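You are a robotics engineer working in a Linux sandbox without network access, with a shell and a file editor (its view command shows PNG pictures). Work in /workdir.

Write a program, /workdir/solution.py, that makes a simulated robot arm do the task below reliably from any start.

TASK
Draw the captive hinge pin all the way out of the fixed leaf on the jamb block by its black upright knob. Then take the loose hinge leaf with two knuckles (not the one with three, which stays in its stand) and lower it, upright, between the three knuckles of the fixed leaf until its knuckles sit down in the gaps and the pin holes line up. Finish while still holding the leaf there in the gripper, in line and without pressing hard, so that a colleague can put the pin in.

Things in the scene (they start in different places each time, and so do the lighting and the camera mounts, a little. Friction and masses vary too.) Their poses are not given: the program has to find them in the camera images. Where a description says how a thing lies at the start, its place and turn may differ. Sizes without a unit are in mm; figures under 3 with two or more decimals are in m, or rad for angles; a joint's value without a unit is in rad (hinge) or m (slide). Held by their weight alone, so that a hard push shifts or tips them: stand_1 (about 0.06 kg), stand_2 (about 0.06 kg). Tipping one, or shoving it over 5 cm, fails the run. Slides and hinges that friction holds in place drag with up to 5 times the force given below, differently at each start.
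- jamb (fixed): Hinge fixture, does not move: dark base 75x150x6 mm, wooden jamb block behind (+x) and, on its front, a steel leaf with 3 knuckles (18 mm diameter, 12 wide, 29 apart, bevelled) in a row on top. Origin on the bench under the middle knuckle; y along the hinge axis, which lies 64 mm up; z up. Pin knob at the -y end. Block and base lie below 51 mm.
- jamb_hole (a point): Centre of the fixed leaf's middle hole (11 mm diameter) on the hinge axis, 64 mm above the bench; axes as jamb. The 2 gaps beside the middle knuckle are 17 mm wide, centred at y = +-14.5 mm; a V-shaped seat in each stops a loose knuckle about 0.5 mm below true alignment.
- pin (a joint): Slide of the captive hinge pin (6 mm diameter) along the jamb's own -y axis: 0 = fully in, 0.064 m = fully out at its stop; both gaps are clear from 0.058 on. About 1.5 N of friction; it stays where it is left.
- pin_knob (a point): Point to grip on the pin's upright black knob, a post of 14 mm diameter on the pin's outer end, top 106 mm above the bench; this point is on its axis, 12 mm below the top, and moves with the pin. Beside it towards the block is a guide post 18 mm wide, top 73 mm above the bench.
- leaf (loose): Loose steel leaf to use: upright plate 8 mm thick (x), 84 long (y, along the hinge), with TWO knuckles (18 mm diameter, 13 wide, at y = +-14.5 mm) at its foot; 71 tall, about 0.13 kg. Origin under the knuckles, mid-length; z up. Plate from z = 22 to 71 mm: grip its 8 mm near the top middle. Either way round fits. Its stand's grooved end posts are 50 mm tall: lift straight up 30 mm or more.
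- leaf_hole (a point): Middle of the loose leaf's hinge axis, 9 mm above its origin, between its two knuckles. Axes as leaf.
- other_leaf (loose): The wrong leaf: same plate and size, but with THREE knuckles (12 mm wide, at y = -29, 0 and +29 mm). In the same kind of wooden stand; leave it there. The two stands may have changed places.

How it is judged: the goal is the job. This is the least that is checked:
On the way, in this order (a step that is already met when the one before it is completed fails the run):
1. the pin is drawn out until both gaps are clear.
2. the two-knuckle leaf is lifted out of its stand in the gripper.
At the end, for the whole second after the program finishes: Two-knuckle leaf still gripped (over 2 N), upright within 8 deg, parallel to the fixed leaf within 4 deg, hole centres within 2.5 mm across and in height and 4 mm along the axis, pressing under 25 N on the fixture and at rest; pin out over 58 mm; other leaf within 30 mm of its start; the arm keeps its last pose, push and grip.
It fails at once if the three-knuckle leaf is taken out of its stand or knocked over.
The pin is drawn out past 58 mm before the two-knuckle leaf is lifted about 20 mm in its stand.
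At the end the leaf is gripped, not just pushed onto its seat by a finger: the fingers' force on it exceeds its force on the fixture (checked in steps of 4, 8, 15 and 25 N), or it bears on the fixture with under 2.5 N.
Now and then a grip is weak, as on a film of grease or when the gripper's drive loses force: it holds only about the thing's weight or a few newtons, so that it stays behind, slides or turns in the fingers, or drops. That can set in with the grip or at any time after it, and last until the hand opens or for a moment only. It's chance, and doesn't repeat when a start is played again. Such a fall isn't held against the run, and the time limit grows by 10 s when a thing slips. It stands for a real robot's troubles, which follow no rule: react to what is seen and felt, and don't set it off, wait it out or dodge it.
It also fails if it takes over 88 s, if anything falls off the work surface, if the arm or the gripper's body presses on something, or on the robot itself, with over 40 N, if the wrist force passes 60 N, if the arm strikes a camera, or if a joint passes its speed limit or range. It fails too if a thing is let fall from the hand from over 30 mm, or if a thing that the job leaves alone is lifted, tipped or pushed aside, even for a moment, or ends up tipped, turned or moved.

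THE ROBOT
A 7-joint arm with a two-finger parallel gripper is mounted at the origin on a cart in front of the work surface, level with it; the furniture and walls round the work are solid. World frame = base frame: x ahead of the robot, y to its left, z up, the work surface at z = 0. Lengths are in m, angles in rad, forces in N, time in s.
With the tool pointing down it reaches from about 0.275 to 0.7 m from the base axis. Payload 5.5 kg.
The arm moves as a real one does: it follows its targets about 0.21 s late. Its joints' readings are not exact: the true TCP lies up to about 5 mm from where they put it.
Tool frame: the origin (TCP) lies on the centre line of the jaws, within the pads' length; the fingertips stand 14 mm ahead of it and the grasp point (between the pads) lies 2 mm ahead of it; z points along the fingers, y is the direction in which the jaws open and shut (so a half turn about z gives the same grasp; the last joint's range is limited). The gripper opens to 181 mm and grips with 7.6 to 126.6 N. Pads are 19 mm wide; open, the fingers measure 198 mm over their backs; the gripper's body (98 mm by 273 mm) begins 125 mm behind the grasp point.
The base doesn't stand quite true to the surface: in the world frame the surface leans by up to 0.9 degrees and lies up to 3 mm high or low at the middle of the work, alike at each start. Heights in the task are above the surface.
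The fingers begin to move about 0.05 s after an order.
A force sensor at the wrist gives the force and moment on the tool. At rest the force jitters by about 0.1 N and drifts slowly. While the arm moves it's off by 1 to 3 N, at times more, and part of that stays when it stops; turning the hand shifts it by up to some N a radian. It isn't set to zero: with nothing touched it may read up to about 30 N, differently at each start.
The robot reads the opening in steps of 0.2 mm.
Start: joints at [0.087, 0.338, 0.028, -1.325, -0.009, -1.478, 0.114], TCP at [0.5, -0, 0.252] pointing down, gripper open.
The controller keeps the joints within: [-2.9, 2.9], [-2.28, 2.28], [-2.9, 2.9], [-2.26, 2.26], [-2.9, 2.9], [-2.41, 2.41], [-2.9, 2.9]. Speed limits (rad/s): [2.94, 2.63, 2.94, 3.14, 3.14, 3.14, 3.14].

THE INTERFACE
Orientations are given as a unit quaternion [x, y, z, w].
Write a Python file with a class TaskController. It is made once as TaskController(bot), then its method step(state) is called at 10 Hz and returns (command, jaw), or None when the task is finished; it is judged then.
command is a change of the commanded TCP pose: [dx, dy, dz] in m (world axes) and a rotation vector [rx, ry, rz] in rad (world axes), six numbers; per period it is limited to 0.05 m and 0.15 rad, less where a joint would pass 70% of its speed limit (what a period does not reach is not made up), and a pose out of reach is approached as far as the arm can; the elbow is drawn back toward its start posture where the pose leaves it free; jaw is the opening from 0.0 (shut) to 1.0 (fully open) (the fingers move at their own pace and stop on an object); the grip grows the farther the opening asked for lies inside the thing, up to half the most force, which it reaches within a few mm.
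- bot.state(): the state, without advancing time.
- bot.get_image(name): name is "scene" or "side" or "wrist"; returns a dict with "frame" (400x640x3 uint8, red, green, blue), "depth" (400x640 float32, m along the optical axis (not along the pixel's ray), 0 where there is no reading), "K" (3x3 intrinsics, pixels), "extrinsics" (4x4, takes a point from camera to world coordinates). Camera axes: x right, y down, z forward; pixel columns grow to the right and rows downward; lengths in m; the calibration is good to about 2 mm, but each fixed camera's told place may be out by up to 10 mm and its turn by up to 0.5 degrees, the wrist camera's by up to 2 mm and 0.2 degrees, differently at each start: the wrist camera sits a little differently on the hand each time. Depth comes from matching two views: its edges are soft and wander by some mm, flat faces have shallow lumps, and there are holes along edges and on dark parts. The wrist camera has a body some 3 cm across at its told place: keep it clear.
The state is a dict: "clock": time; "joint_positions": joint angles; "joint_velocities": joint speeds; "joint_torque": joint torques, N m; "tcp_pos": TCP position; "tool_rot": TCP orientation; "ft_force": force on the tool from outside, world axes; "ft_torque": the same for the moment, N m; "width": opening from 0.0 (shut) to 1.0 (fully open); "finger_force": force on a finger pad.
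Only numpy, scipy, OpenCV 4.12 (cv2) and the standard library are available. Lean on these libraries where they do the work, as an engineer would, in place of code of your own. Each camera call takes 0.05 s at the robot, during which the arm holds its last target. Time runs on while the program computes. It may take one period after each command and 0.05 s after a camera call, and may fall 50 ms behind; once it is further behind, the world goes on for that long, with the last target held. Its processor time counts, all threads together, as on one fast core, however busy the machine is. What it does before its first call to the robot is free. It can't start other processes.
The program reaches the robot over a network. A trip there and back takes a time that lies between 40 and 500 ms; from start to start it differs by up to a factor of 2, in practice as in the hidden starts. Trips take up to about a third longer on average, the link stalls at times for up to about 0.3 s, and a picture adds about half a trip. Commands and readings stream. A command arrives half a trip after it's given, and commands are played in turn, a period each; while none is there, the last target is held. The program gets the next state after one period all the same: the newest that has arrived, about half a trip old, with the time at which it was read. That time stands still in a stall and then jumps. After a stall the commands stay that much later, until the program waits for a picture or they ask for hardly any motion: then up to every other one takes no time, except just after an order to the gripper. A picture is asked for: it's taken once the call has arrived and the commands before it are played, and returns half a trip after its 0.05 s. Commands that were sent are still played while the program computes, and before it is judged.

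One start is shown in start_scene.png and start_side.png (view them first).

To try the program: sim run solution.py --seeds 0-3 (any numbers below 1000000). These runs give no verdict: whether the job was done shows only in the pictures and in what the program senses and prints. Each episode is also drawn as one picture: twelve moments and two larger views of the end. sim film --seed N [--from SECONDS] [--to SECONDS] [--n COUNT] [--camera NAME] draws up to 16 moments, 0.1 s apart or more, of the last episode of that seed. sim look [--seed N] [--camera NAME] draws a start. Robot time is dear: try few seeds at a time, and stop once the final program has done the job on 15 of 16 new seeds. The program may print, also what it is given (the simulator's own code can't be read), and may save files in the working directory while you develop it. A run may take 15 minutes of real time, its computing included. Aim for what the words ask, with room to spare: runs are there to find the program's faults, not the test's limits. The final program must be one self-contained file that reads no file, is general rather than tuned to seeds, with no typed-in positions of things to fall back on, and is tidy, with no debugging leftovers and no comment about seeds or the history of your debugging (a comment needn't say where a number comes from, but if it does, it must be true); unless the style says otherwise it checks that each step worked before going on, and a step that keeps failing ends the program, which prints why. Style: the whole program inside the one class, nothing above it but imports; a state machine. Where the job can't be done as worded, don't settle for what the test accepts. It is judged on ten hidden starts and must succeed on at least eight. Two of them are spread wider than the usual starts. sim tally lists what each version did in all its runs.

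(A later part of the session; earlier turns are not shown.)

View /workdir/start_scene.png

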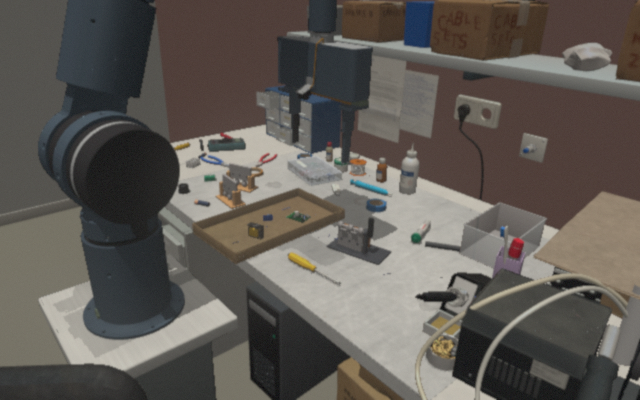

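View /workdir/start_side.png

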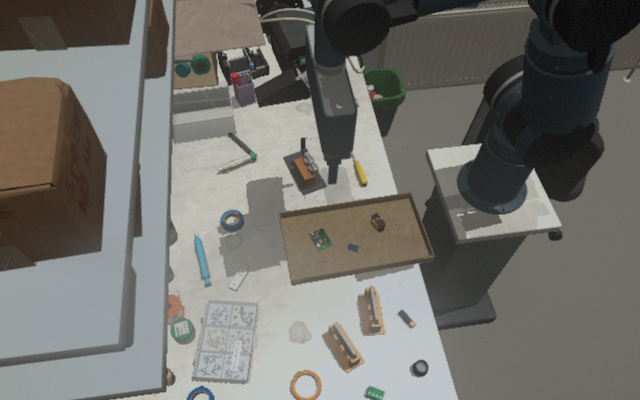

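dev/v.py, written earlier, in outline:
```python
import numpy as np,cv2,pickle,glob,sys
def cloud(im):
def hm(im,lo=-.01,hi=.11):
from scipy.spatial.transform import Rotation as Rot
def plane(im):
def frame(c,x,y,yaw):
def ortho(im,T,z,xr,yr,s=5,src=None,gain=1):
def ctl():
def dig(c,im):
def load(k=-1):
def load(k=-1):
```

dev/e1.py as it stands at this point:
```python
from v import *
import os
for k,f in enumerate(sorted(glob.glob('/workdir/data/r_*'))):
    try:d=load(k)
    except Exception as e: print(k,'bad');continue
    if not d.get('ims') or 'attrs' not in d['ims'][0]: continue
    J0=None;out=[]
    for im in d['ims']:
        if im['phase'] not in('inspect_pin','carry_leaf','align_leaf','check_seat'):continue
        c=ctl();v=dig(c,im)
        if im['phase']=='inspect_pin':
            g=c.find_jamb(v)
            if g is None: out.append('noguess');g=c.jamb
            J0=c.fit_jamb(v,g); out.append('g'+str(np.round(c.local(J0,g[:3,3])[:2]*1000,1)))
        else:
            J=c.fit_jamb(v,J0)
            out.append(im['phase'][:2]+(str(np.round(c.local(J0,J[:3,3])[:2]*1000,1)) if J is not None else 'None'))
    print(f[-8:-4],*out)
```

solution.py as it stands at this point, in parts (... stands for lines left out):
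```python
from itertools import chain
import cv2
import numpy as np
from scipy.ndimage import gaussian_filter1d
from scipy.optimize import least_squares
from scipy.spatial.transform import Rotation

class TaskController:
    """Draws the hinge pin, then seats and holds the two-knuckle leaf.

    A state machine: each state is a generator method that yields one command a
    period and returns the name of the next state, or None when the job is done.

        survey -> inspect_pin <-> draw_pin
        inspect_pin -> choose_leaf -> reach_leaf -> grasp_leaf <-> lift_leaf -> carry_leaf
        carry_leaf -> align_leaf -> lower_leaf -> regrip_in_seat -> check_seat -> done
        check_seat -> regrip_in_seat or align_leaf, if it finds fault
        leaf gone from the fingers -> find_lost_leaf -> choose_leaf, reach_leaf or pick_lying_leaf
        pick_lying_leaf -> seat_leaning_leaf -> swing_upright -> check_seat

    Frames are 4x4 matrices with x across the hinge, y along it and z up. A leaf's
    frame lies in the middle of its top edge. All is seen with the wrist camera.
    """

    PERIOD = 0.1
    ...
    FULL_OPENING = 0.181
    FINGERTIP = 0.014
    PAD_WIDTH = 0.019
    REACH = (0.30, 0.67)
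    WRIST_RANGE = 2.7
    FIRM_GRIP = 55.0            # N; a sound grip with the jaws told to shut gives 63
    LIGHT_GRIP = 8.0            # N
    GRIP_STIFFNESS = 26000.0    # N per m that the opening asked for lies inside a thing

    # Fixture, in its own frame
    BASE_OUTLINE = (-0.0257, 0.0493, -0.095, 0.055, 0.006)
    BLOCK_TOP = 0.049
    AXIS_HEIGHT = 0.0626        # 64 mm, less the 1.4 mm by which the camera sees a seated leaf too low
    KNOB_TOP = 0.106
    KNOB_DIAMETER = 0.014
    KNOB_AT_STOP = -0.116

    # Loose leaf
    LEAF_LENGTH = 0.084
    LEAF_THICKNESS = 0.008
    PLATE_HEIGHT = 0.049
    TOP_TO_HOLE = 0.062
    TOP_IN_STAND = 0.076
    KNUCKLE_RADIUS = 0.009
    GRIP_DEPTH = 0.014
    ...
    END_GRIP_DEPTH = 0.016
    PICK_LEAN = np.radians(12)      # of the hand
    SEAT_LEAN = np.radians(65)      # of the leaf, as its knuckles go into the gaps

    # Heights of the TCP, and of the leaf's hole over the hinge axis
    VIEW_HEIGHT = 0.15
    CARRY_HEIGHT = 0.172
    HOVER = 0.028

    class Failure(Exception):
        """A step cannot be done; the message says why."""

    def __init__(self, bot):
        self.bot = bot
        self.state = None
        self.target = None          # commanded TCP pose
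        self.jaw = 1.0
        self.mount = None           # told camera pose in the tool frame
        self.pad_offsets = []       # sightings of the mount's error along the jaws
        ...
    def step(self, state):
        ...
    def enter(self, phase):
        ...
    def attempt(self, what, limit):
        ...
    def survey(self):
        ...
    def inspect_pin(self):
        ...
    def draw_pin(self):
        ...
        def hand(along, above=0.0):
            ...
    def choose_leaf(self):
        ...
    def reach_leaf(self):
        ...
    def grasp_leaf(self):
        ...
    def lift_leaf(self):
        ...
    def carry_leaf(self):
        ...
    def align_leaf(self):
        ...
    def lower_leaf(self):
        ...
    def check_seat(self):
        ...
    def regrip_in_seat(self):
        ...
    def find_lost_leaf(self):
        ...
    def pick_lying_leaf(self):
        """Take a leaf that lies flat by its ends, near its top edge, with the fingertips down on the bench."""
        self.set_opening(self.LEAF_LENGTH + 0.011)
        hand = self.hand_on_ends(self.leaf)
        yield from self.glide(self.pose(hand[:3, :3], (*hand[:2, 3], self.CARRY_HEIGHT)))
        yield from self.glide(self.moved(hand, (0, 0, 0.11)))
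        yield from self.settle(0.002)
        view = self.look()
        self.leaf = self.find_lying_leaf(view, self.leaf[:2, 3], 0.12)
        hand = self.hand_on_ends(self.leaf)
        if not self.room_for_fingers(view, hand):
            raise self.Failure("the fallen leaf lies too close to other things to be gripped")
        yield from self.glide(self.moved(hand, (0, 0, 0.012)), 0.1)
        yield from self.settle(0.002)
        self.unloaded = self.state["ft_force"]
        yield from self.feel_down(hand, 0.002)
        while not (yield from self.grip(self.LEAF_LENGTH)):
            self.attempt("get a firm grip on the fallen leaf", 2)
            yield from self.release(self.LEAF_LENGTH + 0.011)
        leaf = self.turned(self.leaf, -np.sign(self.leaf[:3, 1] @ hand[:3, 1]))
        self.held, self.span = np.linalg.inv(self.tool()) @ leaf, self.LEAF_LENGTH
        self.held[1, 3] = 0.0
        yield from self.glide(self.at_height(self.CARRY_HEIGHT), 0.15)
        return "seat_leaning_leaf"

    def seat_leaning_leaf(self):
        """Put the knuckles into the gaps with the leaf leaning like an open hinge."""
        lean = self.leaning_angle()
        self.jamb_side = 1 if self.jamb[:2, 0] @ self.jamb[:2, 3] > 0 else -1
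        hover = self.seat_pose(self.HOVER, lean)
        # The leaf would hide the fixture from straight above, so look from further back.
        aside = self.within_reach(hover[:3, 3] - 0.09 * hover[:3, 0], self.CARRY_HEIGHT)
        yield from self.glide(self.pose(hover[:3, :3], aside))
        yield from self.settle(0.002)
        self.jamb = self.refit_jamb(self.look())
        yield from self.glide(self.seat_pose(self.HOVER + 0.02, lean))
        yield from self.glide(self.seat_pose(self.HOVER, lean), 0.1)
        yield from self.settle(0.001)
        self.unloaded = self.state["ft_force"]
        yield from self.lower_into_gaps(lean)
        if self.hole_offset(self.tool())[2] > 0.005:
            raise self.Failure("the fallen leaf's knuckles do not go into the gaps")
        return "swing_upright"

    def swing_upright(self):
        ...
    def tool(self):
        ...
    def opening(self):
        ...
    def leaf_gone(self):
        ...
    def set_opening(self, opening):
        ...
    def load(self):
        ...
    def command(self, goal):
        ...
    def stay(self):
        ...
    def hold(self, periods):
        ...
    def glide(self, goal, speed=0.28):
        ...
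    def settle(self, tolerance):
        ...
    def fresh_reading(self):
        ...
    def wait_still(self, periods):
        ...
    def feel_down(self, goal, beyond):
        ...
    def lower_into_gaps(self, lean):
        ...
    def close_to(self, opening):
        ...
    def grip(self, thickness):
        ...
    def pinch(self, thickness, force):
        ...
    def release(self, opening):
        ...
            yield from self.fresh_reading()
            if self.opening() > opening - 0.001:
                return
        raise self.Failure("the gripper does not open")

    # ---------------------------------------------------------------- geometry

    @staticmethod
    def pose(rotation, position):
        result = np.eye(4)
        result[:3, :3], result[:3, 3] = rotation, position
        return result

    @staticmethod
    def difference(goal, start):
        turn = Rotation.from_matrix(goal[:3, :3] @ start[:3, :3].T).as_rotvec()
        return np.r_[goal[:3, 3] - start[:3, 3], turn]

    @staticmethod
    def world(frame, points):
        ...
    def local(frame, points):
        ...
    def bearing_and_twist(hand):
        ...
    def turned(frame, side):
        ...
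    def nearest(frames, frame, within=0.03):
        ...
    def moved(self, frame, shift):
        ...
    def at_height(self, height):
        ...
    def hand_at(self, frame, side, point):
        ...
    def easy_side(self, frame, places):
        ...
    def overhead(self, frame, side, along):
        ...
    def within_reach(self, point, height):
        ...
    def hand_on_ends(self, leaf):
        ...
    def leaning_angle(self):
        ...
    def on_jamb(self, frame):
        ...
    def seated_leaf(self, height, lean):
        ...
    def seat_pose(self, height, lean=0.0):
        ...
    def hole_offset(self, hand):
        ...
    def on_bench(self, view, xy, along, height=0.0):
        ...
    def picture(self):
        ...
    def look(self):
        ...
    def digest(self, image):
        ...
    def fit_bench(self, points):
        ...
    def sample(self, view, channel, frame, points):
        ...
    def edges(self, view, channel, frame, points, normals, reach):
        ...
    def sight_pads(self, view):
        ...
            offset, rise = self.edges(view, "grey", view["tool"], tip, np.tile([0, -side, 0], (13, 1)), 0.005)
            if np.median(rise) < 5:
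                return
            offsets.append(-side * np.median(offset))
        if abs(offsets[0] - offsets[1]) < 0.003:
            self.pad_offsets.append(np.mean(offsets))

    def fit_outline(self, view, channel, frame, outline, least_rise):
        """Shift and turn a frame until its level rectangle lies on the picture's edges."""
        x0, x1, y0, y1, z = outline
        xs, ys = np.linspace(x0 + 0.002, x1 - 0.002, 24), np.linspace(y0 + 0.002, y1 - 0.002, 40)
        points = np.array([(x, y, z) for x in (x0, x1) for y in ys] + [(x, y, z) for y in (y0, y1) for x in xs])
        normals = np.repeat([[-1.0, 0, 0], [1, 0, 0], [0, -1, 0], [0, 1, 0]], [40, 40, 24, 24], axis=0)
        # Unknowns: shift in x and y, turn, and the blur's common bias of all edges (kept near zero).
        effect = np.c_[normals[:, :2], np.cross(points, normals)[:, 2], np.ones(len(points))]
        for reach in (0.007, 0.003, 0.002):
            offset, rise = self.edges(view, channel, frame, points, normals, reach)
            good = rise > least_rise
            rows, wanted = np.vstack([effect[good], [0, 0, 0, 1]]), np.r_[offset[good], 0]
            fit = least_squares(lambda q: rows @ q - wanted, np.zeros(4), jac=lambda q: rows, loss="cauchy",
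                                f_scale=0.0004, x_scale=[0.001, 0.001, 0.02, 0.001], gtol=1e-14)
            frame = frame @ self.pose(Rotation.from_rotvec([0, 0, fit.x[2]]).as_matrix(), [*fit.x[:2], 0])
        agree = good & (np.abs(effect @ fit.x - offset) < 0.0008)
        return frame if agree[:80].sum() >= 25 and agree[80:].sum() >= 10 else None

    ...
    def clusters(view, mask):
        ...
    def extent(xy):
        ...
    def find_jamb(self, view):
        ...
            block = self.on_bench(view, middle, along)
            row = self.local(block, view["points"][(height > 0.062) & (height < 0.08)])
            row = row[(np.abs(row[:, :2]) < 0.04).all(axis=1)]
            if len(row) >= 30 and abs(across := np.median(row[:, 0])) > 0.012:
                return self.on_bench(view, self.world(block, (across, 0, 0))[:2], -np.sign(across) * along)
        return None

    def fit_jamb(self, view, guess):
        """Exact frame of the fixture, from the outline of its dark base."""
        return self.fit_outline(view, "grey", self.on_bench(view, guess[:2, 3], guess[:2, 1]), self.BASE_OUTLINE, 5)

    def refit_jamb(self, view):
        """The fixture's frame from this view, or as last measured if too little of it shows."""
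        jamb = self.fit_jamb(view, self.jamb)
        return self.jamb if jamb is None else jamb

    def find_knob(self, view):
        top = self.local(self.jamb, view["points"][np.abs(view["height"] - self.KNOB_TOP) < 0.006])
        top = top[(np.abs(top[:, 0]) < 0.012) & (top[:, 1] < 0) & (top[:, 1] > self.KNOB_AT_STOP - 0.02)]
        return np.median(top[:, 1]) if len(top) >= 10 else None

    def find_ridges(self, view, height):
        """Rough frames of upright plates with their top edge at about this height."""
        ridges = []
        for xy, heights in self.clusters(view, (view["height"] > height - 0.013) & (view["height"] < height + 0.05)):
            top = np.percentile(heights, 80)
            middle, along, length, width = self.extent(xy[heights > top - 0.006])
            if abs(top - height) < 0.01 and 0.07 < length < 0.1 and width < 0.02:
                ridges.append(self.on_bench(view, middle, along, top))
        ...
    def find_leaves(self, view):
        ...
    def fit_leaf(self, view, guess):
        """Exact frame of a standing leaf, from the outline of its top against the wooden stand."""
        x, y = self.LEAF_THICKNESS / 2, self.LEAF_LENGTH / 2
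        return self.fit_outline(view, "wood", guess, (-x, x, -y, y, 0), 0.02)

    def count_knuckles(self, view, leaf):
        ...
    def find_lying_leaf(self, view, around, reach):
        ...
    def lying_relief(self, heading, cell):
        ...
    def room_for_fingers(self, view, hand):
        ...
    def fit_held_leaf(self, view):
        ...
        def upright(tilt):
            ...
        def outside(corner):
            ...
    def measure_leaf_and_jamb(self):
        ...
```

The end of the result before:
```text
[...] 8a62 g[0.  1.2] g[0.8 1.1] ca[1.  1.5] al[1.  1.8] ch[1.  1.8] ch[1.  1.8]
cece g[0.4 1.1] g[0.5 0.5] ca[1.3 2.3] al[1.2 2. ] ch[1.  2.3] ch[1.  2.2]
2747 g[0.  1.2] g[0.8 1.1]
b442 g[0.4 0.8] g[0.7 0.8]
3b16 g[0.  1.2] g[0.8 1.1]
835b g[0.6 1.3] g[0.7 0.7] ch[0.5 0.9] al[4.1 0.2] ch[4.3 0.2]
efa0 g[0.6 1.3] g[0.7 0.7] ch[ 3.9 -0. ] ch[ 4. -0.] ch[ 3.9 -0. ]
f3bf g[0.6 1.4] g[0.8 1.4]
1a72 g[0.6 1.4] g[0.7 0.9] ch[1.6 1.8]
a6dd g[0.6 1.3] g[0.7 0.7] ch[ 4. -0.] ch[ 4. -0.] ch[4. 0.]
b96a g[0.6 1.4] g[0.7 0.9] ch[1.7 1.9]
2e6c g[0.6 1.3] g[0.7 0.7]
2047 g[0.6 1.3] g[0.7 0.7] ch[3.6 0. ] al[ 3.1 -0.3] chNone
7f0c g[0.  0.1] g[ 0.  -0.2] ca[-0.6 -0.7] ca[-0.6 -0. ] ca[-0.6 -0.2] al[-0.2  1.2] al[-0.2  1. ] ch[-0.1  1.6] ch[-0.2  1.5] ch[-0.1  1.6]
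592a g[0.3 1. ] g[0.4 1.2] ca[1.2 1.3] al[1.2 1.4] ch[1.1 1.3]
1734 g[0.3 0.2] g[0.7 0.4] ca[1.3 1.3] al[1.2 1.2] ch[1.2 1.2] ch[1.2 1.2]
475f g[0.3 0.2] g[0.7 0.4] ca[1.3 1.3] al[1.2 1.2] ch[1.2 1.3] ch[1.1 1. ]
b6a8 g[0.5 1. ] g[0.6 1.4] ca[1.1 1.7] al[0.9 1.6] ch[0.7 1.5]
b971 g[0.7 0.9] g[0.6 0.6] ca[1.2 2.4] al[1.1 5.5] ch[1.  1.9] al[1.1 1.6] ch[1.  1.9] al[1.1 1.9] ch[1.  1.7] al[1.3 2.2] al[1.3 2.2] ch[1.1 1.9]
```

```bash
cd /workdir/dev && cat > e2.py <<'E'
from v import *
for k,f in enumerate(sorted(glob.glob('/workdir/data/r_*'))):
    try:d=load(k)
    except Exception as e: continue
    if not d.get('ims') or 'attrs' not in d['ims'][0] or f[-8:-4] in('e710','2747','3b16','f3bf','2e6c','475f','a6dd','b96a'): continue
    J0=None;print(f[-8:-4])
    for im in d['ims']:
        if im['phase'] not in('inspect_pin','carry_leaf','align_leaf','check_seat','seat_leaning_leaf','swing_upright'):continue
        c=ctl();v=dig(c,im)
        if im['phase']=='inspect_pin': J=J0=c.fit_jamb(v,c.find_jamb(v))
        else: J=c.fit_jamb(v,J0)
        if J is None: continue
        cam=c.local(J,v['camera'][:3,3]); v['nw']=-v['wood']; o=[]
        for name,pts,n in (('back',[(.040,y,.049) for y in np.linspace(-.036,.036,24)],(1,0,0)),
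             ('+y',[(x,.04,.006 if cam[1]>.04 else .049) for x in np.linspace(.018,.036,12)],(0,1,0)),
             ('-y',[(x,-.04,.006 if cam[1]<-.04 else .049) for x in np.linspace(.018,.036,12)],(0,-1,0))):
            pts=np.array(pts);off,r=c.edges(v,'nw',J,pts,np.tile(n,(len(pts),1)),.007);g=r>.05
            o.append(f"{name} {np.median(off[g])*1000:5.1f} sd{np.std(off[g])*1000:.1f} n{g.sum():2d} r{np.median(r[g]):.2f}" if g.any() else name+' none'.ljust(24))
        print('  ',im['phase'][:5],np.round(cam*1000),np.round(c.local(J0,J[:3,3])[:2]*1000,1),*o,sep=' | ')
E
python3 e2.py
```

```text
9c60
   | inspe | [  4. -43. 379.] | [0. 0.] | back  -3.2 sd0.2 n24 r0.20 | +y   0.0 sd0.2 n12 r0.19 | -y  -0.5 sd0.1 n12 r0.18
   | inspe | [ -1. -46. 379.] | [0. 0.] | back  -3.2 sd0.1 n24 r0.20 | +y  -0.2 sd0.1 n12 r0.20 | -y  -0.7 sd0.1 n12 r0.20
   | carry | [ 11.  80. 401.] | [1.  2.5] | back  -3.1 sd0.2 n24 r0.20 | +y  -1.0 sd0.3 n12 r0.16 | -y   0.3 sd0.0 n12 r0.25
   | align | [ 13.  84. 370.] | [0.9 2.9] | back  -3.2 sd0.2 n24 r0.22 | +y  -1.5 sd0.2 n12 r0.17 | -y   0.6 sd0.3 n12 r0.18
   | check | [ 13.  81. 341.] | [0.7 2.5] | back  -3.2 sd0.2 n24 r0.23 | +y  -1.0 sd0.3 n12 r0.17 | -y   0.1 sd1.2 n12 r0.19
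   | align | [ 13.  81. 370.] | [0.8 2.6] | back  -3.2 sd0.2 n24 r0.24 | +y  -1.0 sd0.2 n12 r0.16 | -y   0.0 sd0.2 n12 r0.18
   | check | [ 13.  85. 340.] | [ 0.6 -1.6] | back  -3.2 sd0.2 n24 r0.23 | +y   3.3 sd0.3 n12 r0.17 | -y  -4.2 sd0.3 n12 r0.18
   | align | [ 13.  83. 370.] | [0.8 2.6] | back  -3.2 sd0.2 n24 r0.23 | +y  -1.0 sd0.2 n12 r0.17 | -y   0.0 sd0.1 n12 r0.21
   | check | [ 13.  85. 340.] | [ 0.7 -1.3] | back  -3.2 sd0.3 n24 r0.22 | +y   2.6 sd0.2 n12 r0.17 | -y  -3.7 sd0.8 n12 r0.21
12b1
   | inspe | [  4. -46. 381.] | [0. 0.] | back  -3.5 sd0.1 n24 r0.15 | +y  -0.2 sd0.2 n12 r0.16 | -y  -0.7 sd0.3 n12 r0.10
   | inspe | [ -1. -46. 380.] | [0. 0.] | back  -3.5 sd0.1 n24 r0.15 | +y  -0.5 sd0.1 n12 r0.16 | -y  -0.5 sd0.1 n12 r0.11
   | carry | [ 12.  82. 401.] | [1.1 1.8] | back  -3.5 sd0.1 n24 r0.14 | +y  -1.5 sd0.3 n12 r0.08 | -y   0.0 sd0.2 n12 r0.13
   | align | [ 13.  82. 368.] | [1.  1.6] | back  -3.5 sd0.1 n24 r0.14 | +y  -1.0 sd0.4 n12 r0.10 | -y  -0.2 sd0.4 n12 r0.14
   | check | [ 13.  79. 341.] | [1.  1.9] | back  -3.5 sd0.1 n24 r0.15 | +y  -1.2 sd0.3 n12 r0.09 | -y   0.0 sd0.2 n12 r0.17
   | check | [ 13.  79. 340.] | [0.9 1.9] | back  -3.5 sd0.1 n24 r0.15 | +y  -1.2 sd0.4 n12 r0.09 | -y  -0.2 sd0.5 n12 r0.16
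6c94
   | inspe | [  5. -44. 377.] | [0. 0.] | back  -3.5 sd0.2 n24 r0.17 | +y  -0.5 sd0.2 n12 r0.17 | -y  -0.5 sd0.2 n12 r0.15
   | inspe | [ -1. -46. 377.] | [0. 0.] | back  -3.5 sd0.2 n24 r0.16 | +y  -0.7 sd0.2 n12 r0.18 | -y  -0.2 sd0.1 n12 r0.14
   | carry | [ 12.  81. 401.] | [1.4 2. ] | back  -3.5 sd0.3 n24 r0.15 | +y  -0.7 sd0.3 n12 r0.14 | -y   0.0 sd0.2 n12 r0.16
   | align | [ 13.  81. 370.] | [1.4 1.9] | back  -3.5 sd0.2 n24 r0.15 | +y  -0.7 sd0.3 n12 r0.14 | -y  -0.5 sd0.3 n12 r0.15
   | check | [ 13.  85. 339.] | [1.4 2.1] | back  -3.4 sd0.2 n24 r0.16 | +y  -0.7 sd0.2 n12 r0.14 | -y  -0.6 sd1.4 n12 r0.16
aeb1
   | inspe | [  4. -43. 379.] | [0. 0.] | back  -3.2 sd0.2 n24 r0.20 | +y   0.0 sd0.2 n12 r0.19 | -y  -0.5 sd0.1 n12 r0.18
   | inspe | [ -1. -46. 378.] | [0. 0.] | back  -3.2 sd0.1 n24 r0.20 | +y   0.0 sd0.1 n12 r0.19 | -y  -0.9 sd0.1 n12 r0.20
   | carry | [ 12.  80. 401.] | [1.  2.6] | back  -3.2 sd0.2 n24 r0.21 | +y  -1.0 sd0.3 n12 r0.15 | -y   0.3 sd0.1 n12 r0.21
   | align | [ 13.  82. 370.] | [0.9 2.3] | back  -3.2 sd0.2 n24 r0.21 | +y  -0.9 sd0.2 n12 r0.19 | -y  -0.1 sd0.1 n12 r0.21
   | check | [ 13.  86. 341.] | [ 0.7 -0.7] | back  -3.2 sd0.2 n24 r0.22 | +y   2.3 sd0.2 n12 r0.17 | -y  -3.5 sd0.9 n12 r0.19
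   | check | [ 13.  86. 341.] | [ 0.7 -0.8] | back  -3.2 sd0.2 n24 r0.23 | +y   2.5 sd0.3 n12 r0.17 | -y  -3.5 sd0.1 n11 r0.19
ba3e
   | inspe | [  5. -47. 380.] | [0. 0.] | back  -3.5 sd0.0 n24 r0.19 | +y  -0.5 sd0.2 n12 r0.19 | -y  -0.7 sd0.3 n12 r0.16
   | inspe | [ -1. -45. 380.] | [0. 0.] | back  -3.5 sd0.0 n24 r0.19 | +y  -0.2 sd0.2 n12 r0.21 | -y  -0.5 sd0.1 n12 r0.18
   | carry | [ 12.  82. 402.] | [0.8 1.9] | back  -3.5 sd0.2 n24 r0.19 | +y  -1.2 sd0.2 n12 r0.16 | -y   0.3 sd0.3 n12 r0.15
   | align | [ 13.  79. 370.] | [0.6 1.6] | back  -3.5 sd0.2 n24 r0.19 | +y  -1.0 sd0.1 n12 r0.18 | -y  -0.5 sd0.2 n12 r0.18
   | check | [ 13.  80. 341.] | [0.5 2. ] | back  -3.5 sd0.1 n24 r0.19 | +y  -1.2 sd0.3 n12 r0.15 | -y  -0.2 sd1.5 n12 r0.17
   | check | [ 13.  80. 341.] | [0.5 1.9] | back  -3.5 sd0.2 n24 r0.19 | +y  -1.2 sd0.1 n12 r0.17 | -y  -0.2 sd1.6 n12 r0.14
8a62
   | inspe | [  4. -49. 380.] | [0. 0.] | back  -3.2 sd0.1 n24 r0.19 | +y   0.0 sd0.3 n12 r0.19 | -y  -0.4 sd0.2 n12 r0.20
   | inspe | [ -1. -46. 379.] | [0. 0.] | back  -3.2 sd0.1 n24 r0.19 | +y  -0.2 sd0.1 n12 r0.19 | -y  -0.5 sd0.1 n12 r0.21
   | carry | [ 12.  83. 401.] | [1.  1.5] | back  -3.2 sd0.2 n24 r0.18 | +y  -1.5 sd0.4 n12 r0.17 | -y   0.5 sd0.2 n12 r0.14
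   | align | [ 13.  81. 367.] | [1.  1.8] | back  -3.2 sd0.2 n24 r0.18 | +y  -1.5 sd0.2 n12 r0.17 | -y   0.5 sd0.2 n12 r0.16
   | check | [ 13.  83. 340.] | [1.  1.8] | back  -3.2 sd0.2 n24 r0.19 | +y  -1.5 sd0.3 n12 r0.17 | -y   0.3 sd0.8 n12 r0.16
   | check | [ 13.  82. 340.] | [1.  1.8] | back  -3.2 sd0.1 n24 r0.19 | +y  -1.5 sd0.3 n12 r0.17 | -y   0.5 sd0.8 n12 r0.17
cece
   | inspe | [  8. -47. 378.] | [0. 0.] | back  -3.5 sd0.1 n24 r0.19 | +y  -0.5 sd0.1 n12 r0.19 | -y  -0.4 sd0.2 n12 r0.16
   | inspe | [  0. -46. 378.] | [0. 0.] | back  -3.5 sd0.1 n24 r0.19 | +y  -0.7 sd0.2 n12 r0.20 | -y  -0.2 sd0.3 n12 r0.16
   | carry | [ 12.  80. 402.] | [1.3 2.3] | back  -3.5 sd0.3 n24 r0.17 | +y  -1.7 sd0.3 n12 r0.14 | -y   0.3 sd0.4 n12 r0.16
   | align | [ 14.  81. 368.] | [1.2 2. ] | back  -3.4 sd0.2 n24 r0.18 | +y  -1.2 sd0.2 n12 r0.18 | -y  -0.2 sd0.3 n12 r0.16
   | check | [ 14.  79. 340.] | [1.  2.3] | back  -3.5 sd0.2 n24 r0.18 | +y  -1.5 sd0.1 n12 r0.18 | -y  -0.1 sd0.3 n12 r0.17
   | check | [ 14.  79. 340.] | [1.  2.2] | back  -3.5 sd0.2 n24 r0.19 | +y  -1.5 sd0.1 n12 r0.16 | -y  -0.2 sd1.2 n12 r0.19
b442
   | inspe | [  5. -44. 377.] | [0. 0.] | back  -3.5 sd0.2 n24 r0.16 | +y  -0.5 sd0.2 n12 r0.17 | -y  -0.4 sd0.2 n12 r0.16
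   | inspe | [ -1. -46. 377.] | [0. 0.] | back  -3.4 sd0.2 n24 r0.17 | +y  -0.6 sd0.2 n12 r0.18 | -y  -0.2 sd0.1 n12 r0.14
835b
   | inspe | [  4. -44. 377.] | [0. 0.] | back  -3.5 sd0.2 n24 r0.16 | +y  -0.5 sd0.2 n12 r0.17 | -y  -0.2 sd0.1 n12 r0.15
   | inspe | [ -1. -46. 377.] | [0. 0.] | back  -3.5 sd0.2 n24 r0.16 | +y  -0.7 sd0.2 n12 r0.18 | -y  -0.2 sd0.1 n12 r0.14
   | seat_ | [ 49. -12. 362.] | [ 2.3 -0.8] | back none                    | +y none                    | -y none                   
   | check | [ 11. -15. 357.] | [0.5 0.9] | back  -2.2 sd0.1 n24 r0.17 | +y  -2.2 sd0.3 n10 r0.20 | -y   1.5 sd0.2 n10 r0.18
   | align | [ 99. -12. 378.] | [4.1 0.2] | back   2.8 sd0.8 n24 r0.16 | +y  -0.5 sd0.3 n12 r0.15 | -y   0.0 sd0.3 n12 r0.15
   | check | [ 99. -13. 348.] | [4.3 0.2] | back   3.3 sd1.0 n24 r0.17 | +y  -0.5 sd0.4 n12 r0.15 | -y  -0.2 sd0.2 n12 r0.16
efa0
   | inspe | [  4. -44. 377.] | [0. 0.] | back  -3.5 sd0.2 n24 r0.16 | +y  -0.5 sd0.2 n12 r0.17 | -y  -0.2 sd0.1 n12 r0.15
   | inspe | [ -1. -46. 377.] | [0. 0.] | back  -3.5 sd0.2 n24 r0.16 | +y  -0.7 sd0.2 n12 r0.18 | -y  -0.2 sd0.1 n12 r0.14
   | seat_ | [-40. -13. 411.] | [ 1.8 -1. ] | back  -4.1 sd0.1 n24 r0.17 | +y  -0.7 sd0.4 n11 r0.16 | -y  -0.2 sd0.2 n12 r0.17
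   | check | [ 83. -14. 346.] | [ 3.9 -0. ] | back   1.5 sd0.8 n24 r0.15 | +y  -0.7 sd0.3 n12 r0.15 | -y  -0.2 sd0.3 n12 r0.16
   | check | [ 83. -14. 346.] | [ 4. -0.] | back   1.5 sd0.8 n24 r0.17 | +y  -0.7 sd0.3 n12 r0.15 | -y  -0.2 sd0.3 n12 r0.16
   | check | [ 83. -14. 346.] | [ 3.9 -0. ] | back   1.5 sd0.8 n24 r0.16 | +y  -0.5 sd0.3 n12 r0.15 | -y  -0.2 sd0.3 n12 r0.15
1a72
   | inspe | [  4. -43. 379.] | [0. 0.] | back  -3.2 sd0.2 n24 r0.20 | +y   0.0 sd0.2 n12 r0.19 | -y  -0.5 sd0.1 n12 r0.18
   | inspe | [ -1. -46. 378.] | [0. 0.] | back  -3.2 sd0.2 n24 r0.20 | +y  -0.2 sd0.2 n12 r0.20 | -y  -1.0 sd0.1 n12 r0.20
   | seat_ | [ 27. -15. 364.] | [-0.2  2.1] | back  -2.6 sd0.1 n24 r0.22 | +y  -0.5 sd0.1 n12 r0.19 | -y   0.0 sd0.1 n12 r0.20
   | check | [ 80. -12. 345.] | [1.6 1.8] | back   1.0 sd0.8 n24 r0.18 | +y  -0.5 sd0.6 n12 r0.18 | -y  -0.2 sd0.3 n12 r0.18
2047
   | inspe | [  4. -44. 377.] | [0. 0.] | back  -3.5 sd0.2 n24 r0.16 | +y  -0.5 sd0.2 n12 r0.17 | -y  -0.2 sd0.1 n12 r0.15
   | inspe | [ -1. -46. 377.] | [0. 0.] | back  -3.5 sd0.2 n24 r0.16 | +y  -0.7 sd0.2 n12 r0.18 | -y  -0.2 sd0.1 n12 r0.14
   | seat_ | [-38. -12. 412.] | [ 1.7 -1.1] | back  -4.0 sd0.3 n24 r0.16 | +y  -0.7 sd0.3 n11 r0.15 | -y  -0.2 sd0.3 n12 r0.17
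   | swing | [ 77. -13. 345.] | [3.2 0.6] | back   1.3 sd0.8 n24 r0.17 | +y  -1.2 sd0.2 n12 r0.16 | -y   0.5 sd0.1 n12 r0.16
   | check | [ 77. -12. 345.] | [3.6 0. ] | back   1.0 sd0.7 n24 r0.16 | +y  -0.7 sd0.4 n12 r0.16 | -y  -0.2 sd0.2 n12 r0.16
   | align | [ 50. -13. 380.] | [ 3.1 -0.3] | back  -2.5 sd0.2 n24 r0.15 | +y  -0.7 sd0.3 n12 r0.15 | -y   0.0 sd0.5 n12 r0.17
7f0c
   | inspe | [  5. -43. 377.] | [0. 0.] | back  -3.5 sd0.1 n24 r0.18 | +y  -0.5 sd0.3 n12 r0.18 | -y  -0.7 sd0.1 n12 r0.18
   | inspe | [ -0. -45. 377.] | [0. 0.] | back  -3.5 sd0.1 n24 r0.18 | +y  -0.7 sd0.1 n12 r0.17 | -y  -0.5 sd0.1 n12 r0.16
   | carry | [-13. -82. 402.] | [-0.6 -0.7] | back  -3.5 sd0.1 n24 r0.18 | +y  -1.5 sd3.7 n 8 r0.13 | -y  -0.7 sd0.1 n12 r0.16
   | carry | [-13. -83. 402.] | [-0.6 -0. ] | back  -3.2 sd0.1 n24 r0.18 | +y  -2.1 sd3.9 n 6 r0.11 | -y   0.0 sd0.3 n12 r0.13
   | carry | [-13. -83. 402.] | [-0.6 -0.2] | back  -3.2 sd0.2 n24 r0.17 | +y  -1.0 sd3.5 n 7 r0.12 | -y  -0.2 sd0.2 n12 r0.14
   | align | [-13. -40. 393.] | [-0.2  1.2] | back  -3.5 sd0.1 n16 r0.18 | +y  -2.7 sd5.7 n 5 r0.10 | -y   0.5 sd0.3 n12 r0.18
   | align | [-14. -40. 393.] | [-0.2  1. ] | back  -3.5 sd0.1 n16 r0.18 | +y  -1.2 sd2.1 n 4 r0.11 | -y   0.0 sd0.3 n12 r0.18
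   | check | [-13. -34. 365.] | [-0.1  1.6] | back  -3.5 sd0.1 n16 r0.19 | +y  -3.7 sd1.3 n 2 r0.08 | -y   0.8 sd0.4 n12 r0.19
   | check | [-13. -35. 366.] | [-0.2  1.5] | back  -3.2 sd0.1 n16 r0.18 | +y  -0.5 sd3.2 n 3 r0.08 | -y   0.3 sd0.2 n12 r0.19
   | check | [-13. -34. 365.] | [-0.1  1.6] | back  -3.5 sd0.1 n16 r0.19 | +y  -1.0 sd2.4 n 3 r0.07 | -y   0.5 sd0.3 n12 r0.18
592a
   | inspe | [  4. -48. 380.] | [0. 0.] | back  -3.2 sd0.1 n24 r0.13 | +y  -0.2 sd0.2 n12 r0.12 | -y  -0.7 sd0.1 n12 r0.11
   | inspe | [ -2. -45. 380.] | [0. 0.] | back  -3.2 sd0.1 n24 r0.13 | +y   0.0 sd0.1 n12 r0.13 | -y  -0.7 sd0.1 n12 r0.13
   | carry | [ 12.  83. 401.] | [1.2 1.3] | back  -3.4 sd0.1 n24 r0.09 | +y none                    | -y   0.5 sd0.1 n12 r0.13
   | align | [ 12.  80. 368.] | [1.2 1.4] | back  -3.5 sd0.2 n24 r0.09 | +y  -1.5 sd2.6 n 9 r0.06 | -y   0.3 sd0.1 n12 r0.14
   | check | [ 12.  82. 340.] | [1.1 1.3] | back  -3.5 sd0.1 n24 r0.10 | +y  -1.0 sd1.9 n 7 r0.06 | -y   0.3 sd1.3 n12 r0.15
1734
   | inspe | [  5. -47. 384.] | [0. 0.] | back  -3.2 sd0.1 n24 r0.19 | +y   0.0 sd0.1 n12 r0.19 | -y  -0.5 sd0.2 n12 r0.21
   | inspe | [ -1. -45. 383.] | [0. 0.] | back  -3.2 sd0.0 n24 r0.19 | +y   0.0 sd0.2 n12 r0.20 | -y  -0.5 sd0.2 n12 r0.18
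   | carry | [ 12.  83. 401.] | [1.3 1.3] | back  -3.5 sd0.2 n24 r0.19 | +y  -1.7 sd0.3 n12 r0.20 | -y   0.5 sd0.2 n12 r0.18
   | align | [ 14.  80. 368.] | [1.2 1.2] | back  -3.5 sd0.2 n24 r0.20 | +y  -1.2 sd0.6 n12 r0.22 | -y   0.5 sd0.2 n12 r0.17
   | check | [ 13.  81. 341.] | [1.2 1.2] | back  -3.5 sd0.1 n24 r0.20 | +y  -1.2 sd0.2 n12 r0.21 | -y   0.5 sd0.2 n12 r0.18
   | check | [ 14.  81. 342.] | [1.2 1.2] | back  -3.5 sd0.1 n24 r0.20 | +y  -1.5 sd0.1 n12 r0.18 | -y   0.3 sd1.4 n12 r0.18
b6a8
   | inspe | [  4. -47. 380.] | [0. 0.] | back  -3.5 sd0.1 n24 r0.18 | +y  -0.2 sd0.3 n12 r0.18 | -y  -0.5 sd0.1 n12 r0.20
   | inspe | [ -0. -45. 380.] | [0. 0.] | back  -3.2 sd0.1 n24 r0.18 | +y  -0.2 sd0.2 n12 r0.19 | -y  -0.5 sd0.0 n12 r0.21
   | carry | [ 12.  80. 402.] | [1.1 1.7] | back  -3.2 sd0.1 n24 r0.17 | +y  -1.2 sd0.3 n12 r0.14 | -y   0.5 sd0.2 n12 r0.15
   | align | [ 13.  82. 368.] | [0.9 1.6] | back  -3.2 sd0.1 n24 r0.18 | +y  -1.2 sd0.2 n12 r0.19 | -y   0.0 sd0.3 n12 r0.18
   | check | [ 13.  82. 340.] | [0.7 1.5] | back  -3.2 sd0.1 n24 r0.19 | +y  -0.7 sd0.3 n12 r0.17 | -y  -0.5 sd0.2 n11 r0.20
b971
   | inspe | [  3. -47. 380.] | [0. 0.] | back  -3.5 sd0.1 n24 r0.18 | +y  -0.5 sd0.2 n12 r0.20 | -y  -0.6 sd0.1 n12 r0.21
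   | inspe | [ -1. -46. 379.] | [0. 0.] | back  -3.5 sd0.1 n24 r0.18 | +y  -0.5 sd0.1 n12 r0.19 | -y  -0.5 sd0.1 n12 r0.18
   | carry | [ 12.  81. 401.] | [1.2 2.4] | back  -3.2 sd0.2 n24 r0.17 | +y  -1.7 sd0.3 n12 r0.13 | -y   1.0 sd0.4 n12 r0.19
   | align | [ 13.  81. 370.] | [1.1 5.5] | back  -3.2 sd0.3 n24 r0.18 | +y  -4.7 sd0.3 n12 r0.13 | -y   3.6 sd0.2 n12 r0.16
   | check | [ 13.  87. 341.] | [1.  1.9] | back  -3.2 sd0.1 n24 r0.18 | +y  -1.0 sd0.2 n12 r0.14 | -y  -0.5 sd1.7 n12 r0.16
   | align | [ 13.  87. 371.] | [1.1 1.6] | back  -3.2 sd0.2 n24 r0.17 | +y  -1.0 sd0.3 n12 r0.14 | -y  -0.5 sd0.6 n12 r0.15
   | check | [ 13.  88. 345.] | [1.  1.9] | back  -3.2 sd0.2 n24 r0.18 | +y  -1.0 sd0.3 n12 r0.15 | -y  -0.2 sd0.3 n11 r0.17
   | align | [ 13.  90. 374.] | [1.1 1.9] | back  -3.2 sd0.2 n24 r0.17 | +y  -1.1 sd0.3 n12 r0.14 | -y  -0.2 sd1.7 n12 r0.16
   | check | [ 13.  90. 347.] | [1.  1.7] | back  -3.2 sd0.2 n24 r0.18 | +y  -1.0 sd0.1 n12 r0.15 | -y  -0.5 sd0.7 n10 r0.17
   | align | [ 12. 105. 373.] | [1.3 2.2] | back  -3.2 sd0.2 n24 r0.17 | +y  -1.5 sd0.2 n12 r0.14 | -y   0.0 sd0.5 n11 r0.15
   | align | [ 12. 105. 373.] | [1.3 2.2] | back  -3.2 sd0.2 n24 r0.17 | +y  -1.4 sd0.7 n12 r0.15 | -y   0.0 sd0.6 n11 r0.15
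   | check | [ 13.  98. 346.] | [1.1 1.9] | back  -3.5 sd0.1 n24 r0.18 | +y  -1.2 sd0.2 n12 r0.16 | -y  -0.2 sd1.7 n11 r0.16
```

```bash
cd /workdir && python3 - <<'E'
s=open('solution.py').read()
a=s.index('    def fit_outline('); b=s.index('    @staticmethod\n    def clusters')
s=s[:a]+'''    def fit_sides(self, view, frame, sides, reaches):
        """Shift and turn a frame until its level edges lie on the picture's; None if too little of them shows.

        Each side is (channel, one end, other end, direction in which the channel rises).
        """
        count = 40
        points = np.array([np.linspace(start, end, count) for _, start, end, _ in sides])
        normals = np.array([[rising] * count for *_, rising in sides], float)
        # Unknowns: shift in x and y, turn, and the blur's common bias of all edges (kept near zero).
        effect = np.dstack([normals[..., :2], np.cross(points, normals)[..., 2], np.ones(points.shape[:2])])
        least_rise = np.array([[self.LEAST_RISE[side[0]]] for side in sides])
        for reach in reaches:
            offset, rise = np.stack([self.edges(view, side[0], frame, line, normal, reach)
                                     for side, line, normal in zip(sides, points, normals)], axis=1)
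            good = rise > least_rise
            rows, wanted = np.vstack([effect[good], [0, 0, 0, 1]]), np.r_[offset[good], 0]
            fit = least_squares(lambda q: rows @ q - wanted, np.zeros(4), jac=lambda q: rows, loss="cauchy",
                                f_scale=0.0004, x_scale=[0.001, 0.001, 0.02, 0.001], gtol=1e-14)
            frame = frame @ self.pose(Rotation.from_rotvec([0, 0, fit.x[2]]).as_matrix(), [*fit.x[:2], 0])
        agree = good & (np.abs(effect @ fit.x - offset) < 0.0008)
        across, along, _ = np.abs(normals[agree]).sum(axis=0)
        return frame if across >= 20 and along >= 16 else None

'''+s[b:]
a=s.index('    def fit_jamb('); b=s.index('    def refit_jamb')
s=s[:a]+'''    def fit_jamb(self, view, guess):
        """Exact frame of the fixture: first by the block's colour, which shadows leave alone, then by its dark base."""
        frame = self.on_bench(view, guess[:2, 3], guess[:2, 1])
        eye = self.local(frame, view["camera"][:3, 3])
        back, end = self.BLOCK_BACK, self.BLOCK_END
        # Where the camera sees a face of the block, the wood ends at that face's foot.
        z = self.BASE_TOP if eye[0] > back else self.BLOCK_TOP
        block = [("wood", (back, 0.004 - end, z), (back, end - 0.004, z), (-1, 0, 0))]
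        for side in (1, -1):
            z = self.BASE_TOP if side * eye[1] > end else self.BLOCK_TOP
            block.append(("wood", (back / 2, side * end, z), (back - 0.003, side * end, z), (0, -side, 0)))
        base = [("grey", (x, self.BASE_ENDS[0], self.BASE_TOP), (x, self.BASE_ENDS[1], self.BASE_TOP), (np.sign(x), 0, 0))
                for x in self.BASE_SIDES]
        frame = self.fit_sides(view, frame, block, (0.007, 0.003))
        return None if frame is None else self.fit_sides(view, frame, block + base, (0.002, 0.002))

'''+s[b:]
s=s.replace('''        return self.fit_outline(view, "wood", guess, (-x, x, -y, y, 0), 0.02)
''','''        faces = [("wood", (side * x, 0.002 - y, 0), (side * x, y - 0.002, 0), (side, 0, 0)) for side in (1, -1)]
        ends = [("wood", (0.002 - x, side * y, 0), (x - 0.002, side * y, 0), (0, side, 0)) for side in (1, -1)]
        return self.fit_sides(view, guess, faces + ends, (0.007, 0.003, 0.002))
''')
s=s.replace('''    BASE_OUTLINE = (-0.0257, 0.0493, -0.095, 0.055, 0.006)
''','''    BASE_SIDES = (-0.0257, 0.0493)
    BASE_ENDS = (-0.095, 0.055)
    BASE_TOP = 0.006
    BLOCK_BACK = 0.0369
    BLOCK_END = 0.040
''')
s=s.replace('''    HOVER = 0.028

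''','''    HOVER = 0.028

    # Least rise per mm of an image channel that counts as an edge
    LEAST_RISE = {"grey": 5.0, "wood": 0.02}

''')
open('solution.py','w').write(s)
E
grep -n "fit_outline\|BASE_OUTLINE" solution.py
cd dev; cat > e3.py <<'E'
from v import *
import v17,time
rng=np.random.default_rng(0);T=[]
for k,f in enumerate(sorted(glob.glob('/workdir/data/r_*'))):
    try:d=load(k)
    except Exception as e: continue
    if not d.get('ims') or 'attrs' not in d['ims'][0] or f[-8:-4] in('e710','2747','3b16','f3bf','2e6c','475f','a6dd','b96a'): continue
    J0=None;print(f[-8:-4])
    for im in d['ims']:
        c=ctl();v=dig(c,im);o=v17.TaskController(None)
        def dif(A,B): return 'None' if A is None or B is None else np.round(np.r_[c.local(A,B[:3,3])[:2]*1000,np.degrees((A[:3,:3].T@B[:3,:3])[1,0])],1)
        if im['phase']=='choose_leaf':
            L=min(c.find_leaves(v),key=lambda l:np.linalg.norm(l[:2,3]-v['camera'][:2,3]))
            print('    leaf',dif(o.fit_leaf(v,L),c.fit_leaf(v,L)),c.count_knuckles(v,c.fit_leaf(v,L)))
        if im['phase'] not in('inspect_pin','carry_leaf','align_leaf','check_seat','seat_leaning_leaf','swing_upright'):continue
        g=c.find_jamb(v) if im['phase']=='inspect_pin' else J0
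        t=time.process_time();J=c.fit_jamb(v,g);T.append(time.process_time()-t);Jo=o.fit_jamb(v,g)
        if im['phase']=='inspect_pin':J0=J
        sp=[]
        if J is not None:
          for _ in range(6):
            G=J@c.pose(Rot.from_rotvec([0,0,rng.uniform(-.04,.04)]).as_matrix(),[*rng.uniform(-.005,.005,2),0]);K=c.fit_jamb(v,G)
            sp.append(99 if K is None else np.abs(dif(J,K)).max())
        print('   ',im['phase'][:5],'vs inspect',dif(J0,J),'vs old',dif(Jo,J),'spread',sp and max(sp))
print(np.mean(T),np.max(T))
E
python3 e3.py
```

```text
9c60
    inspe vs inspect [ 0.  0. -0.] vs old [-0.1  0.2  0.2] spread 0.2
    inspe vs inspect [0. 0. 0.] vs old [0.1 0.2 0.3] spread 0.1
    leaf [-0.  0. -0.] 2
    carry vs inspect [ 0.9  1.9 -0.9] vs old [ 0.  -0.4 -0.5] spread 0.0
    align vs inspect [ 0.9  2.  -1.1] vs old [ 0.1 -0.8 -0.8] spread 0.0
    check vs inspect [ 0.4  1.9 -0.5] vs old [-0.1  2.1 -0.1] spread 0.0
    align vs inspect [ 0.6  1.9 -0.8] vs old [-0.  -0.5 -0.4] spread 0.1
    check vs inspect [ 0.4  1.9 -0.5] vs old [-0.2 -0.4 -0.1] spread 0.1
    align vs inspect [ 0.9  2.2 -1. ] vs old [ 0.2 -0.3 -0.6] spread 0.1
    check vs inspect [ 0.6  1.9 -0.8] vs old [ 0.   3.3 -0.4] spread 0.1
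12b1
    inspe vs inspect [0. 0. 0.] vs old [-0.3  0.1  0. ] spread 0.1
    inspe vs inspect [0. 0. 0.] vs old [-0.1  0.1 -0.3] spread 0.1
    leaf [ 0. -0. -0.] 3
    leaf [ 0.5 -0.2  0.3] 2
    carry vs inspect [ 1.2  1.4 -0.4] vs old [ 0.1 -0.3 -0.8] spread 0.0
    align vs inspect [0.8 1.3 0.1] vs old [-0.3 -0.2 -0.1] spread 0.0
    check vs inspect [ 0.9  1.5 -0.1] vs old [-0.1 -0.3 -0.4] spread 0.1
    check vs inspect [ 1.   1.4 -0.2] vs old [ 0.  -0.4 -0.4] spread 0.1
6c94
    inspe vs inspect [0. 0. 0.] vs old [-0.2  0.  -0.2] spread 0.7
    inspe vs inspect [ 0.  0. -0.] vs old [-0.  -0.5  0.5] spread 0.0
    leaf [0. 0. 0.] 2
    carry vs inspect [ 1.2  2.3 -1. ] vs old [-0.2 -0.2 -0.6] spread 0.0
    align vs inspect [ 1.4  2.4 -1.1] vs old [-0.1  0.1 -0.5] spread 0.0
    check vs inspect [ 1.1  2.8 -0.7] vs old [-0.3  0.4  0.1] spread 0.6
aeb1
    inspe vs inspect [ 0.  0. -0.] vs old [-0.1  0.2  0.2] spread 0.2
    inspe vs inspect [0. 0. 0.] vs old [0.1 0.3 0.3] spread 0.1
    leaf [-0.1  0.  -0.1] 2
    leaf [-0.1  0.1  0.1] 2
    carry vs inspect [ 1.  2. -1.] vs old [ 0.1 -0.3 -0.6] spread 0.1
    align vs inspect [ 1.   2.  -1.1] vs old [ 0.2 -0.1 -0.7] spread 0.0
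    check vs inspect [ 0.8  2.  -0.8] vs old [ 0.2  2.9 -0.3] spread 0.1
    check vs inspect [ 0.7  2.1 -0.7] vs old [ 0.1  3.1 -0.2] spread 0.0
ba3e
    inspe vs inspect [ 0.  0. -0.] vs old [-0.3 -0.  -0.1] spread 0.1
    inspe vs inspect [0. 0. 0.] vs old [-0.1  0.2 -0.2] spread 0.1
    leaf [-0.  0. -0.] 2
    carry vs inspect [ 0.6  1.2 -0.2] vs old [-0.3 -0.4 -0.4] spread 0.1
    align vs inspect [ 0.6  1.4 -0.5] vs old [-0.1  0.  -0.7] spread 0.0
    check vs inspect [0.8 1.4 0.2] vs old [ 0.1 -0.5 -0.1] spread 0.1
    check vs inspect [0.7 1.3 0.1] vs old [ 0.1 -0.5 -0. ] spread 0.1
8a62
    inspe vs inspect [ 0.  0. -0.] vs old [-0.1  0.2 -0. ] spread 0.0
    inspe vs inspect [0. 0. 0.] vs old [-0.1  0.1 -0. ] spread 0.0
    leaf [-0. -0.  0.] 2
    carry vs inspect [ 1.   0.8 -0.3] vs old [-0.1 -0.6 -0.4] spread 0.0
    align vs inspect [ 1.1  1.  -0.5] vs old [ 0.1 -0.6 -0.6] spread 0.0
    check vs inspect [ 1.   1.2 -0.3] vs old [-0.  -0.5 -0.3] spread 0.0
    check vs inspect [ 0.9  0.9 -0.1] vs old [-0.1 -0.8 -0.2] spread 0.0
cece
    inspe vs inspect [ 0.  0. -0.] vs old [-0.2 -0.  -0. ] spread 0.1
    inspe vs inspect [0. 0. 0.] vs old [-0.2 -0.2 -0.1] spread 0.1
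    leaf [-0.2  0.  -0.1] 3
    leaf [0. 0. 0.] 2
    carry vs inspect [ 1.6  2.  -0.7] vs old [ 0.1 -0.5 -0.8] spread 0.0
    align vs inspect [ 1.5  2.2 -0.9] vs old [ 0.2 -0.1 -1. ] spread 0.0
    check vs inspect [ 1.5  2.  -0.3] vs old [ 0.3 -0.5 -0.3] spread 0.0
    check vs inspect [ 1.6  1.9 -0.3] vs old [ 0.4 -0.5 -0.2] spread 0.1
b442
    inspe vs inspect [ 0.  0. -0.] vs old [-0.2  0.1 -0.3] spread 0.0
    inspe vs inspect [0. 0. 0.] vs old [ 0.  -0.4  0.5] spread 0.1
    leaf [0.1 0.  0. ] 2
    leaf [-0.   0.   0.1] 2
835b
    inspe vs inspect [ 0.  0. -0.] vs old [-0.2  0.  -0.3] spread 0.3
    inspe vs inspect [ 0.  0. -0.] vs old [-0.  -0.5  0.5] spread 0.0
    leaf [ 0. -0. -0.] 2
    leaf [ 0.   0.1 -0. ] 2
    seat_ vs inspect None vs old None spread []
    check vs inspect [ 1.3 -0.4 -0.5] vs old [ 1.2 -2.3 -0. ] spread 0.0
    align vs inspect [ 3.   0.4 -0.4] vs old [-1.2 -0.3  0.1] spread 0.0
    check vs inspect [ 3.1  0.5 -0.5] vs old [-1.2 -0.2  0.1] spread 0.0
efa0
    inspe vs inspect [ 0.  0. -0.] vs old [-0.2  0.  -0.3] spread 0.3
    inspe vs inspect [ 0.  0. -0.] vs old [-0.  -0.5  0.5] spread 0.0
    leaf [ 0. -0. -0.] 2
    seat_ vs inspect [ 0.7 -0.8 -0.4] vs old [-1.1 -0.3  0.3] spread 0.3
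    check vs inspect [ 2.9  0.2 -0.6] vs old [-1.1 -0.3 -0. ] spread 0.0
    check vs inspect [ 2.8  0.3 -0.6] vs old [-1.1 -0.2  0. ] spread 0.0
    check vs inspect [ 2.8  0.3 -0.6] vs old [-1.2 -0.3  0.1] spread 0.0
1a72
    inspe vs inspect [ 0.  0. -0.] vs old [-0.1  0.1  0.2] spread 0.1
    inspe vs inspect [ 0.  0. -0.] vs old [0.2 0.2 0.3] spread 0.0
    leaf [-0.1  0.  -0.1] 2
    seat_ vs inspect [ 0.5  1.6 -0.1] vs old [ 0.8 -0.3  0.2] spread 0.0
    check vs inspect [ 0.4  1.4 -0.3] vs old [-1.1 -0.2  0.2] spread 0.0
2047
    inspe vs inspect [ 0.  0. -0.] vs old [-0.2  0.  -0.3] spread 0.3
    inspe vs inspect [ 0.  0. -0.] vs old [-0.  -0.5  0.5] spread 0.1
    leaf [ 0. -0. -0.] 2
    seat_ vs inspect [ 0.  -0.7 -0.6] vs old [-1.6 -0.1 -0. ] spread 1.1
    swing vs inspect [ 2.8  0.3 -0.5] vs old [-0.4 -0.7 -0.1] spread 0.0
    check vs inspect [ 2.8  0.3 -0.6] vs old [-0.8 -0.2 -0. ] spread 0.0
    align vs inspect [ 2.4 -0.1 -0.5] vs old [-0.8 -0.3  0.1] spread 0.0
    check vs inspect [ 2.3  0.1 -0.6] vs old None spread 0.0
7f0c
    inspe vs inspect [0. 0. 0.] vs old [-0.   0.2 -0.3] spread 0.7
    inspe vs inspect [ 0.  0. -0.] vs old [-0.2  0.  -0.3] spread 0.0
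    leaf [ 0.  0. -0.] 2
    carry vs inspect [-0.7  0.3  0.6] vs old [-0.3  1.   0.1] spread 0.1
    carry vs inspect [-0.8  0.2  0.5] vs old [-0.4  0.2  0.2] spread 0.0
    carry vs inspect [-0.8  0.2  0.6] vs old [-0.3  0.4  0.2] spread 0.1
    align vs inspect [-0.2  1.1  0.5] vs old [-0.2 -0.1  0.1] spread 0.1
    align vs inspect [-0.1  1.6  0.4] vs old [-0.1  0.7 -0. ] spread 0.2
    check vs inspect [0.  1.5 0.5] vs old [-0.  -0.2  0.1] spread 99
    check vs inspect [-0.2  1.5  0.3] vs old [-0.1  0.1  0. ] spread 99
    check vs inspect [-0.1  1.4  0.5] vs old [-0.2 -0.1  0.1] spread 99
592a
    inspe vs inspect [ 0.  0. -0.] vs old [-0.   0.4 -0.2] spread 0.1
    inspe vs inspect [0. 0. 0.] vs old [ 0.   0.5 -0.2] spread 0.1
    leaf [-0. -0.  0.] 2
    carry vs inspect [0.9 0.2 0.2] vs old [-0.2 -0.6 -0.2] spread 0.0
    align vs inspect [0.9 0.3 0. ] vs old [-0.2 -0.6 -0.2] spread 99
    check vs inspect [0.9 0.2 0.1] vs old [-0.2 -0.5 -0.1] spread 0.0
1734
    inspe vs inspect [0. 0. 0.] vs old [-0.1  0.2 -0. ] spread 0.0
    inspe vs inspect [ 0.  0. -0.] vs old [-0.   0.4 -0.1] spread 0.0
    leaf [ 0. -0.  0.] 2
    carry vs inspect [ 1.3 -0.2 -0.2] vs old [ 0.  -1.1 -0.2] spread 0.1
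    align vs inspect [ 1.1  0.  -0.2] vs old [-0.1 -0.8 -0.2] spread 0.0
    check vs inspect [ 1.1 -0.1  0.1] vs old [-0.1 -0.9 -0. ] spread 0.0
    check vs inspect [ 1.2 -0.2  0.1] vs old [-0.1 -1.   0. ] spread 0.1
b6a8
    inspe vs inspect [0. 0. 0.] vs old [-0.2  0.1  0. ] spread 0.0
    inspe vs inspect [ 0.  0. -0.] vs old [-0.1  0.1  0.1] spread 0.1
    leaf [-0. -0. -0.] 2
    carry vs inspect [ 1.1  0.8 -0.2] vs old [-0.1 -0.8 -0.1] spread 0.0
    align vs inspect [ 1.1  1.  -0.4] vs old [ 0.1 -0.6 -0.4] spread 0.1
    check vs inspect [ 0.8  1.2 -0.3] vs old [ 0.1 -0.2 -0.1] spread 0.1
b971
    inspe vs inspect [0. 0. 0.] vs old [-0.   0.   0.3] spread 0.1
    inspe vs inspect [ 0.  0. -0.] vs old [-0.1 -0.  -0. ] spread 0.1
    leaf [-0.1 -0.   0. ] 2
    carry vs inspect [ 1.3  1.2 -0.3] vs old [-0.  -1.2 -0.4] spread 0.0
    align vs inspect [ 1.3  1.6 -0.6] vs old [ 0.1 -3.9 -0.7] spread 0.1
    check vs inspect [ 1.4  1.9 -0.4] vs old [ 0.3 -0.  -0.4] spread 0.1
    align vs inspect [ 1.4  1.6 -0.5] vs old [ 0.1 -0.1 -0.7] spread 0.0
    check vs inspect [ 1.1  1.6 -0.2] vs old [-0.1 -0.4 -0.3] spread 0.2
    align vs inspect [ 1.4  1.6 -0.6] vs old [ 0.1 -0.3 -0.7] spread 0.0
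    check vs inspect [ 1.4  1.6 -0.1] vs old [ 0.3 -0.1 -0.1] spread 0.1
    align vs inspect [ 1.5  1.9 -0.9] vs old [ 0.1 -0.4 -0.9] spread 0.1
    align vs inspect [ 1.6  1.8 -0.9] vs old [ 0.2 -0.3 -0.9] spread 0.1
    check vs inspect [1.4 1.4 0. ] vs old [ 0.2 -0.5  0.1] spread 0.1
0.008621552056074726 0.011927473999998384
```

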